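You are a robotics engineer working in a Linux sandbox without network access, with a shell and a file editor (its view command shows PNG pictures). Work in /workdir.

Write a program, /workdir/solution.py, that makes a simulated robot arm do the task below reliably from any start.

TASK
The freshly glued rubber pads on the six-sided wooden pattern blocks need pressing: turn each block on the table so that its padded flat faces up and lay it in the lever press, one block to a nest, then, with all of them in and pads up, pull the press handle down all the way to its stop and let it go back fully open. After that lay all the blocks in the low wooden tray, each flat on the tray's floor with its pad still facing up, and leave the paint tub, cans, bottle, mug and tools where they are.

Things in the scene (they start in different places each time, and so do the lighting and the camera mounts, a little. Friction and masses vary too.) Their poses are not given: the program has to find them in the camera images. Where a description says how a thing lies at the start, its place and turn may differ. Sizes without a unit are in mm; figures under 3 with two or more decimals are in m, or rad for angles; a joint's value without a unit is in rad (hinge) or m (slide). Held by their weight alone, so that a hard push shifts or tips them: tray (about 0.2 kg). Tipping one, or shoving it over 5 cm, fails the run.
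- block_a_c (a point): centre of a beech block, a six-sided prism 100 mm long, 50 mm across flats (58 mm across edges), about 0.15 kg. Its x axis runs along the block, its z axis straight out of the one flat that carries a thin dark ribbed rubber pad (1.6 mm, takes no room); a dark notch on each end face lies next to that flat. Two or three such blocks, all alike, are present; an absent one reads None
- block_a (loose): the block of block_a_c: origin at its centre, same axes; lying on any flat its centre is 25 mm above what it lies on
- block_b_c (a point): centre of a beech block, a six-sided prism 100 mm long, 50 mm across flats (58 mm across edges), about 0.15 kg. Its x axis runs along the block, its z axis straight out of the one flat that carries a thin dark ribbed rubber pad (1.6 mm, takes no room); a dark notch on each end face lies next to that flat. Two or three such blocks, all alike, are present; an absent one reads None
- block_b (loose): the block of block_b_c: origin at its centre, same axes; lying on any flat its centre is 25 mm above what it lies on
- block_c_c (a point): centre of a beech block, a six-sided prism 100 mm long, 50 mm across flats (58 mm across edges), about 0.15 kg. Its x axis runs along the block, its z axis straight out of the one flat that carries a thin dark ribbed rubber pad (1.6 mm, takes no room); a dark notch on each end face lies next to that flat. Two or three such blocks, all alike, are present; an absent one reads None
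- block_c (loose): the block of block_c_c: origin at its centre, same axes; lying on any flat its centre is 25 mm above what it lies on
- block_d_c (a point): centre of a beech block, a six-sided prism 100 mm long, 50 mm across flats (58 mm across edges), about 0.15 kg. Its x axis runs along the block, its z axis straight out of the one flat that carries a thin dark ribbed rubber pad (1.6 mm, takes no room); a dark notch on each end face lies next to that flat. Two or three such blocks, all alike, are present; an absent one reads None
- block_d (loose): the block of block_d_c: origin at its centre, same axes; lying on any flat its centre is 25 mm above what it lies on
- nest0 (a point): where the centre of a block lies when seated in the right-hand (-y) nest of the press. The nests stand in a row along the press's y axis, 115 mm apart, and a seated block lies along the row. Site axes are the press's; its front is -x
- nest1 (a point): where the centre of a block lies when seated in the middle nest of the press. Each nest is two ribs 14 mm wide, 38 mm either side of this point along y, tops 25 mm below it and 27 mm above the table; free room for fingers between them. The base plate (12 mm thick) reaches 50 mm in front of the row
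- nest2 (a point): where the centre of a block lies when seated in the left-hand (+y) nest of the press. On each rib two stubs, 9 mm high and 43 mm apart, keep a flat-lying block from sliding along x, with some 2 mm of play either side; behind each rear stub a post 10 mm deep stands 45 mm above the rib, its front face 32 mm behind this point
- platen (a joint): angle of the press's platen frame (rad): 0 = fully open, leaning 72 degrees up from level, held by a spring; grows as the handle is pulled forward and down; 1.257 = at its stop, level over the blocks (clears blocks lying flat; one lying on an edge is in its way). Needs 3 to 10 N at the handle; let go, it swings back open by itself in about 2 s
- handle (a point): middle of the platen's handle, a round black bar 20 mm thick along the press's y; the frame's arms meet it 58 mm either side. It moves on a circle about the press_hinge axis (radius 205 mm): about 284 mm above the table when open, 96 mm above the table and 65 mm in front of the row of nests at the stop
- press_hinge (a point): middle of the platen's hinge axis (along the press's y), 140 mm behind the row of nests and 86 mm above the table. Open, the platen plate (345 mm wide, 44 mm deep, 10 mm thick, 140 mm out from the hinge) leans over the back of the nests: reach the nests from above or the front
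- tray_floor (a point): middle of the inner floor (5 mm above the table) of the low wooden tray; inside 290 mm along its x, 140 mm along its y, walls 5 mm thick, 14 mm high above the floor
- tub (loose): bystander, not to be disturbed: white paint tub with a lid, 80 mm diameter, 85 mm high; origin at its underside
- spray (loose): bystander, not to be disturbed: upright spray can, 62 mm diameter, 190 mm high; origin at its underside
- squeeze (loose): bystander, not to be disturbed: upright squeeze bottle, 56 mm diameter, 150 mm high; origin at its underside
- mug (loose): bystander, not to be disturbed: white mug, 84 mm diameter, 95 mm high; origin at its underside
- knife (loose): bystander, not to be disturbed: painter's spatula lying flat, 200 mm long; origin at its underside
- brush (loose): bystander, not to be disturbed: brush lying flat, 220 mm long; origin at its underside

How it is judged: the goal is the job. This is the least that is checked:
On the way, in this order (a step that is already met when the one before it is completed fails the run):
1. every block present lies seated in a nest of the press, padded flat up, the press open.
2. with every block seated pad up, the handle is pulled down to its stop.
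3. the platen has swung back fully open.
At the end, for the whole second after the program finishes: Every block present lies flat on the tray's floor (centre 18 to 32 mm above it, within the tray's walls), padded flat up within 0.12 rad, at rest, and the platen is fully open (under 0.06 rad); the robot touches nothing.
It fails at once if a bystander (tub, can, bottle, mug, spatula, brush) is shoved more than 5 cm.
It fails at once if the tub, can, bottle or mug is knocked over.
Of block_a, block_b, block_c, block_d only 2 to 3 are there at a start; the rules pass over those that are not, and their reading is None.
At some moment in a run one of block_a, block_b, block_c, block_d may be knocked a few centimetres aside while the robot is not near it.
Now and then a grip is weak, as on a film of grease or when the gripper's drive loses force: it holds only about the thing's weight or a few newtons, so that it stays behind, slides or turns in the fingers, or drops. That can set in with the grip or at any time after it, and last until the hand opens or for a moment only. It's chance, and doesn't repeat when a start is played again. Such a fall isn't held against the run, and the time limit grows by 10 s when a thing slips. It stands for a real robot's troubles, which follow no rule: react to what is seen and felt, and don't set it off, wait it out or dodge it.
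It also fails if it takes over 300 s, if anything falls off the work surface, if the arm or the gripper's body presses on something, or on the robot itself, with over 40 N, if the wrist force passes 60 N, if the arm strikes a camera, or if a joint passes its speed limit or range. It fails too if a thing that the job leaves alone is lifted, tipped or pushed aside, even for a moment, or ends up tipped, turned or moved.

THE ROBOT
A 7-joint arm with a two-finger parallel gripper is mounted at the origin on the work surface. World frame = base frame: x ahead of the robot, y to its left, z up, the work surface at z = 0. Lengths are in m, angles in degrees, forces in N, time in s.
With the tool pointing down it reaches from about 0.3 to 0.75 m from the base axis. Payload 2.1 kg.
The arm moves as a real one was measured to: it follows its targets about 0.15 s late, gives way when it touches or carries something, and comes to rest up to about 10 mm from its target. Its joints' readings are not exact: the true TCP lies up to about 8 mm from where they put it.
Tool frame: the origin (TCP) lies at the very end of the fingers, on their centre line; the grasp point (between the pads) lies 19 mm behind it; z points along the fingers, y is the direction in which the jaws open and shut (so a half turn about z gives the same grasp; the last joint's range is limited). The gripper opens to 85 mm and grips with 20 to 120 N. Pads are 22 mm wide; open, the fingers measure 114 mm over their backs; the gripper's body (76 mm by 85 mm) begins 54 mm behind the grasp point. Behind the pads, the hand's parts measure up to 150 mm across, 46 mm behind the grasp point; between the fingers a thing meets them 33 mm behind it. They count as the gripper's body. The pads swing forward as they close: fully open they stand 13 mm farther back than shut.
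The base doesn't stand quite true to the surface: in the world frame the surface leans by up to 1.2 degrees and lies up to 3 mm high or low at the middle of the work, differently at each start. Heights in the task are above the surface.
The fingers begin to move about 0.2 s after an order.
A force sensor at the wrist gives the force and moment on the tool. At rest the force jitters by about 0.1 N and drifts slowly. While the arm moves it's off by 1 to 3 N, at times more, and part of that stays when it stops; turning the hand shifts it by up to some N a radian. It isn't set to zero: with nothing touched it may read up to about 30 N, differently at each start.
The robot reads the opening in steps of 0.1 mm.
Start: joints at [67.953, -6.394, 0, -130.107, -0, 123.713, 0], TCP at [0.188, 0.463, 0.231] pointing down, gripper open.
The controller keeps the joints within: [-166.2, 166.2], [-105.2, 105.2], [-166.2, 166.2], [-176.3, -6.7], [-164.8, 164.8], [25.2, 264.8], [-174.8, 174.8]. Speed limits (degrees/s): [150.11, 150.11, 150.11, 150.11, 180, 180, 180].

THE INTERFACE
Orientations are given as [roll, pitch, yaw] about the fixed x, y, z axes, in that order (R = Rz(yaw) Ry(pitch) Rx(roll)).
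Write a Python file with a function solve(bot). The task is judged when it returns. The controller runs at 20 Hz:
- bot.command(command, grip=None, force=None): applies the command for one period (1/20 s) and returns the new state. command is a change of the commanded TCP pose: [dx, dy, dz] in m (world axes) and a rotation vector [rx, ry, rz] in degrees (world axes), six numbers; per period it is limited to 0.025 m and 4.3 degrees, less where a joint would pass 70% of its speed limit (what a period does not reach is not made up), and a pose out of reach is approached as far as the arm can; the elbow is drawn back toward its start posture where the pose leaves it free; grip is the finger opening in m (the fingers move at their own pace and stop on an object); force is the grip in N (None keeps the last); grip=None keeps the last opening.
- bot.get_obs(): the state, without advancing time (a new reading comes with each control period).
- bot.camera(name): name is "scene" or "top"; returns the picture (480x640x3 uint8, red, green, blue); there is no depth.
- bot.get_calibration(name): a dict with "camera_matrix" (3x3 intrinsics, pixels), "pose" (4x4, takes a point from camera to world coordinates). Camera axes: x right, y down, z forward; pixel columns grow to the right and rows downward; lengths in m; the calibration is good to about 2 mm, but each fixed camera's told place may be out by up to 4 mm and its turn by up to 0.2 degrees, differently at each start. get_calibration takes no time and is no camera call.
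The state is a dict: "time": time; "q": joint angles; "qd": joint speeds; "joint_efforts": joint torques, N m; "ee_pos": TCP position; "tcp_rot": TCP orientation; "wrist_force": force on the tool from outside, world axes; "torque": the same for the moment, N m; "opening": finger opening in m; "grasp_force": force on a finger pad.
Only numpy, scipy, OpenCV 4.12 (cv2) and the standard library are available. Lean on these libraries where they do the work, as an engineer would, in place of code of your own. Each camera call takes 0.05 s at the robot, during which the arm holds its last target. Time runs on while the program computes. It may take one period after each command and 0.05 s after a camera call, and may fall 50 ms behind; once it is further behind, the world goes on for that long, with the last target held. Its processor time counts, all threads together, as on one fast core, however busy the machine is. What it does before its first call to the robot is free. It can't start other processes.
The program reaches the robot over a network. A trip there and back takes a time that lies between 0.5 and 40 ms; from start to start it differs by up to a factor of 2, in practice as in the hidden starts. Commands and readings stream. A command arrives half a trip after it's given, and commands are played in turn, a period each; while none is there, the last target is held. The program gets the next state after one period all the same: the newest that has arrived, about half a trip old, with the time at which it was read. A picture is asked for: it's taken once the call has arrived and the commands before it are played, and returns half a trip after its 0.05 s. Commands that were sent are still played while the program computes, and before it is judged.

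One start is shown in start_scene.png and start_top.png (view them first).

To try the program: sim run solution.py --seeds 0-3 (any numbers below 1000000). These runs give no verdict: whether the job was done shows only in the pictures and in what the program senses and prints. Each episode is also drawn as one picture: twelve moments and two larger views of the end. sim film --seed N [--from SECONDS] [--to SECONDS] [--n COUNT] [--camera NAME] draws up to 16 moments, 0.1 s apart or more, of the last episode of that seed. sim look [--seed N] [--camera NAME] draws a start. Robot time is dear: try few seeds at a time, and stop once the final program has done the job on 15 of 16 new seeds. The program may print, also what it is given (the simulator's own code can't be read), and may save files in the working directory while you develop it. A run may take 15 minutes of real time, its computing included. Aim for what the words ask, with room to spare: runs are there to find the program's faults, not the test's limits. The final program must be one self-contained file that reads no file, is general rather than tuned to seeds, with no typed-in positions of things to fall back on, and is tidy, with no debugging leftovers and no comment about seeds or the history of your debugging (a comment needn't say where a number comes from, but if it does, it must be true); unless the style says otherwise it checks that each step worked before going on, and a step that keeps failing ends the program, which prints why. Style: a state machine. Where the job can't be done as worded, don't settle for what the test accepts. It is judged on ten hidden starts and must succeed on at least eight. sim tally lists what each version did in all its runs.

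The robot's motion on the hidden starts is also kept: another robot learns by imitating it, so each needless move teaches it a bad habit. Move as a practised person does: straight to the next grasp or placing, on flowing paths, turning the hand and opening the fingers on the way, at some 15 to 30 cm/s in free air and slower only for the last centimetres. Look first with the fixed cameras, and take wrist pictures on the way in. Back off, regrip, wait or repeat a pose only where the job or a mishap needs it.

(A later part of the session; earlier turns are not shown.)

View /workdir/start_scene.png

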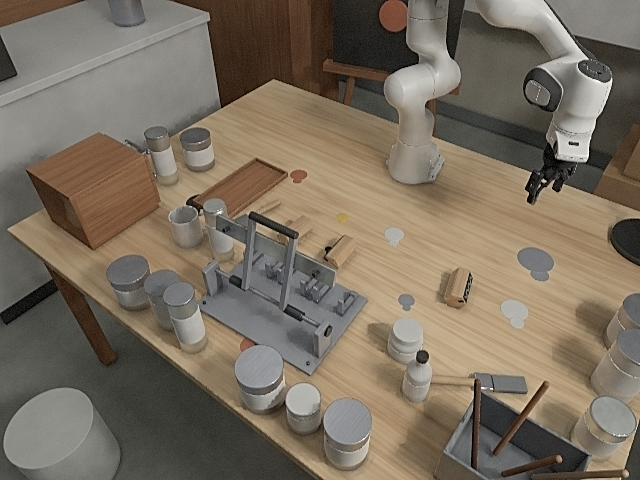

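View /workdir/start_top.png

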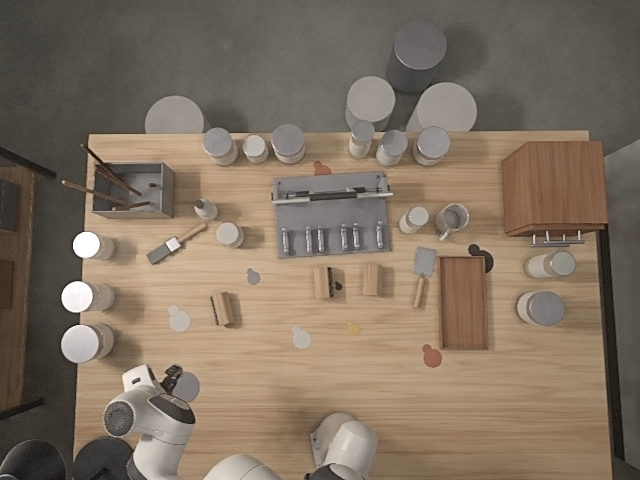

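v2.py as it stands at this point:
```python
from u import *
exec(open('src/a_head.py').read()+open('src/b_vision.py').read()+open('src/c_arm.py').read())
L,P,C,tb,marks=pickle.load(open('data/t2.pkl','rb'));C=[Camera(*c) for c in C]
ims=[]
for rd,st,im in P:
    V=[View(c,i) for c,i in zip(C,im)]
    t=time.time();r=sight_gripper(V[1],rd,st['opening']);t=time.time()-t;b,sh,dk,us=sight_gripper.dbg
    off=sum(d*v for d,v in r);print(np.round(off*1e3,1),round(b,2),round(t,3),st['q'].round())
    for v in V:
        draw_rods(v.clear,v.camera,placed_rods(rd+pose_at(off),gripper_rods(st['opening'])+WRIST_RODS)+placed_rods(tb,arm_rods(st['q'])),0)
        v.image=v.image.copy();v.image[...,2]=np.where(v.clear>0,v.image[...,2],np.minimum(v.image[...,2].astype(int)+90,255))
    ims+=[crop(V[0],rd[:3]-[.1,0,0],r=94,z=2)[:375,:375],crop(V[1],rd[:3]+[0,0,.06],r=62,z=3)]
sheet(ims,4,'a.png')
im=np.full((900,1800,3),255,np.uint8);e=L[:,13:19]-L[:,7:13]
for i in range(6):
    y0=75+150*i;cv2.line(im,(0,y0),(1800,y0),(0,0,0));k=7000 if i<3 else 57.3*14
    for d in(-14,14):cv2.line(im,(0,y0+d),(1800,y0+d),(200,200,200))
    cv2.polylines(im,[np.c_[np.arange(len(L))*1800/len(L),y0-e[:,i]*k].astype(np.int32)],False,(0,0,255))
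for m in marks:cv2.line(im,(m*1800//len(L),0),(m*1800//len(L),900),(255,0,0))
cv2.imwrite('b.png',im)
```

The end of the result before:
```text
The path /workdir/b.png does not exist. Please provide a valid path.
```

```bash
cd /workdir; sed -i 's/off=sum(d\*v for d,v in r)/off=np.zeros(3)+sum(d*v for d,v in r)/' v2.py; python3 v2.py
```

View /workdir/a.png

View /workdir/b.png

```text
[-2.   7.6 -3.1] 0.82 0.005 [  23.    6.  -29. -141.   44.  130.  -46.]
[-1.6  6.6 -2.7] 0.86 0.004 [   8.   11.  -13. -142.   48.  134.  -51.]
[-1.1  4.8 -1.8] 0.82 0.004 [  22.   11.   -4. -142.  -43.  136.   48.]
[0. 0. 0.] 0.53 0.004 [  19.   18.  -23. -138.  -60.  188.  -29.]
[-3.4  7.1 -1.4] 0.82 0.004 [  -3.    5.   -2. -142.   41.  131.  -44.]
[-2.3  8.2 -3.1] 0.86 0.004 [  -6.   10.    1. -143.   45.  137.  -49.]
[ 0.5  1.8 -1.6] 0.78 0.004 [  16.   11.   -1. -141.  -44.  135.   48.]
[0. 0. 0.] 0.68 0.004 [  13.   14.   -3. -145.   13.  189.   85.]
```

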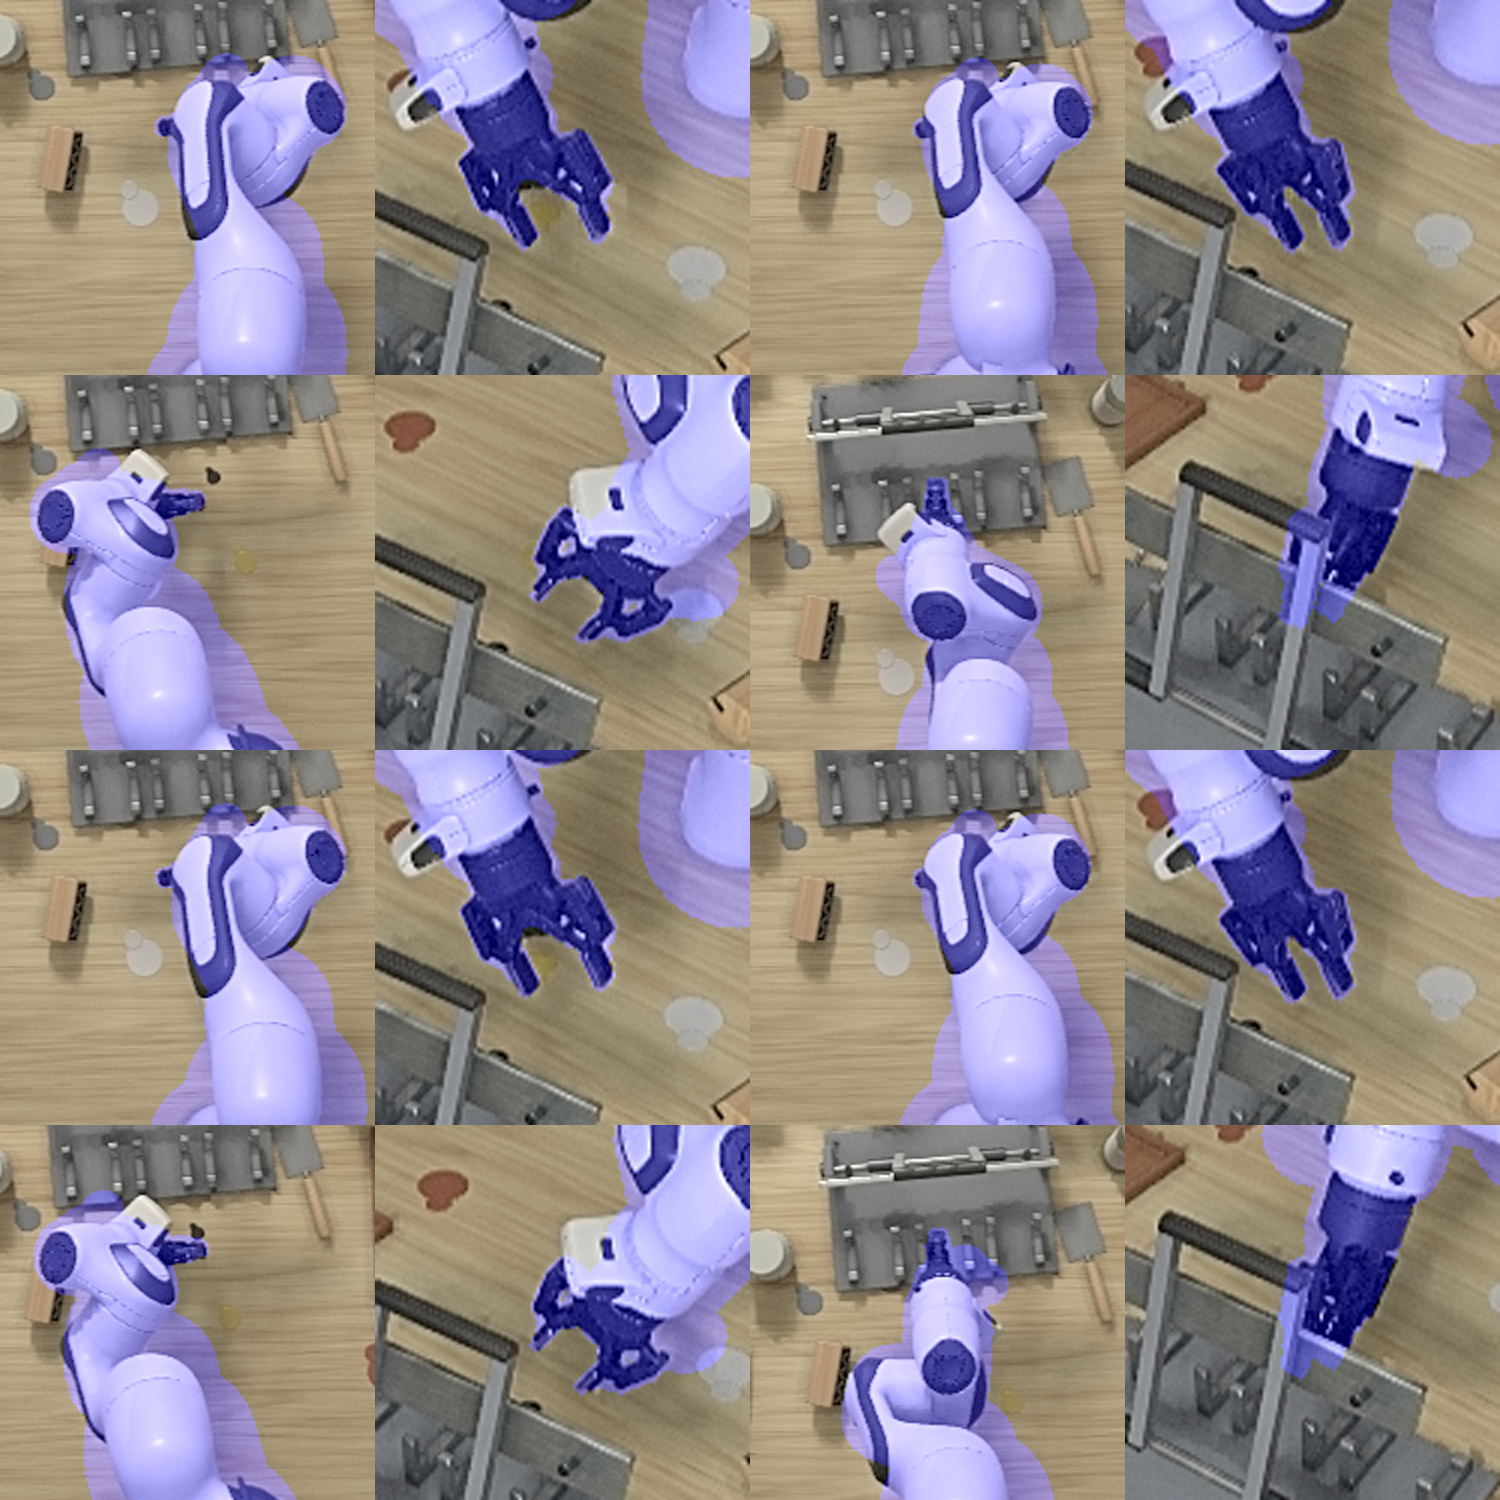

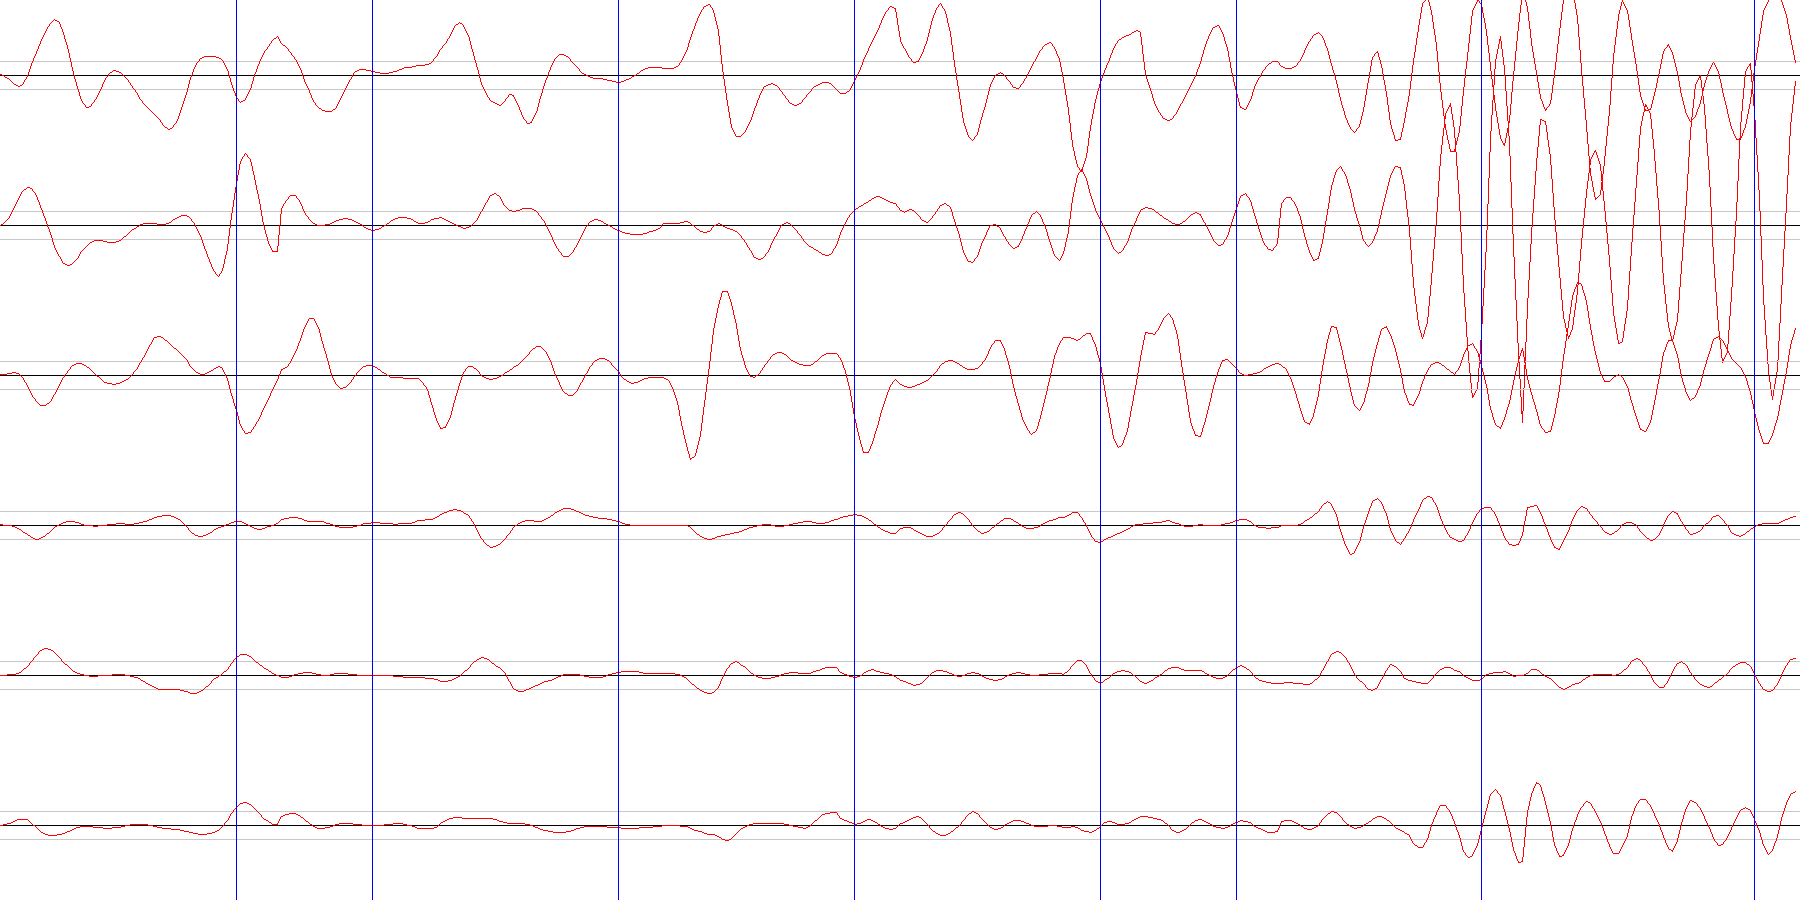

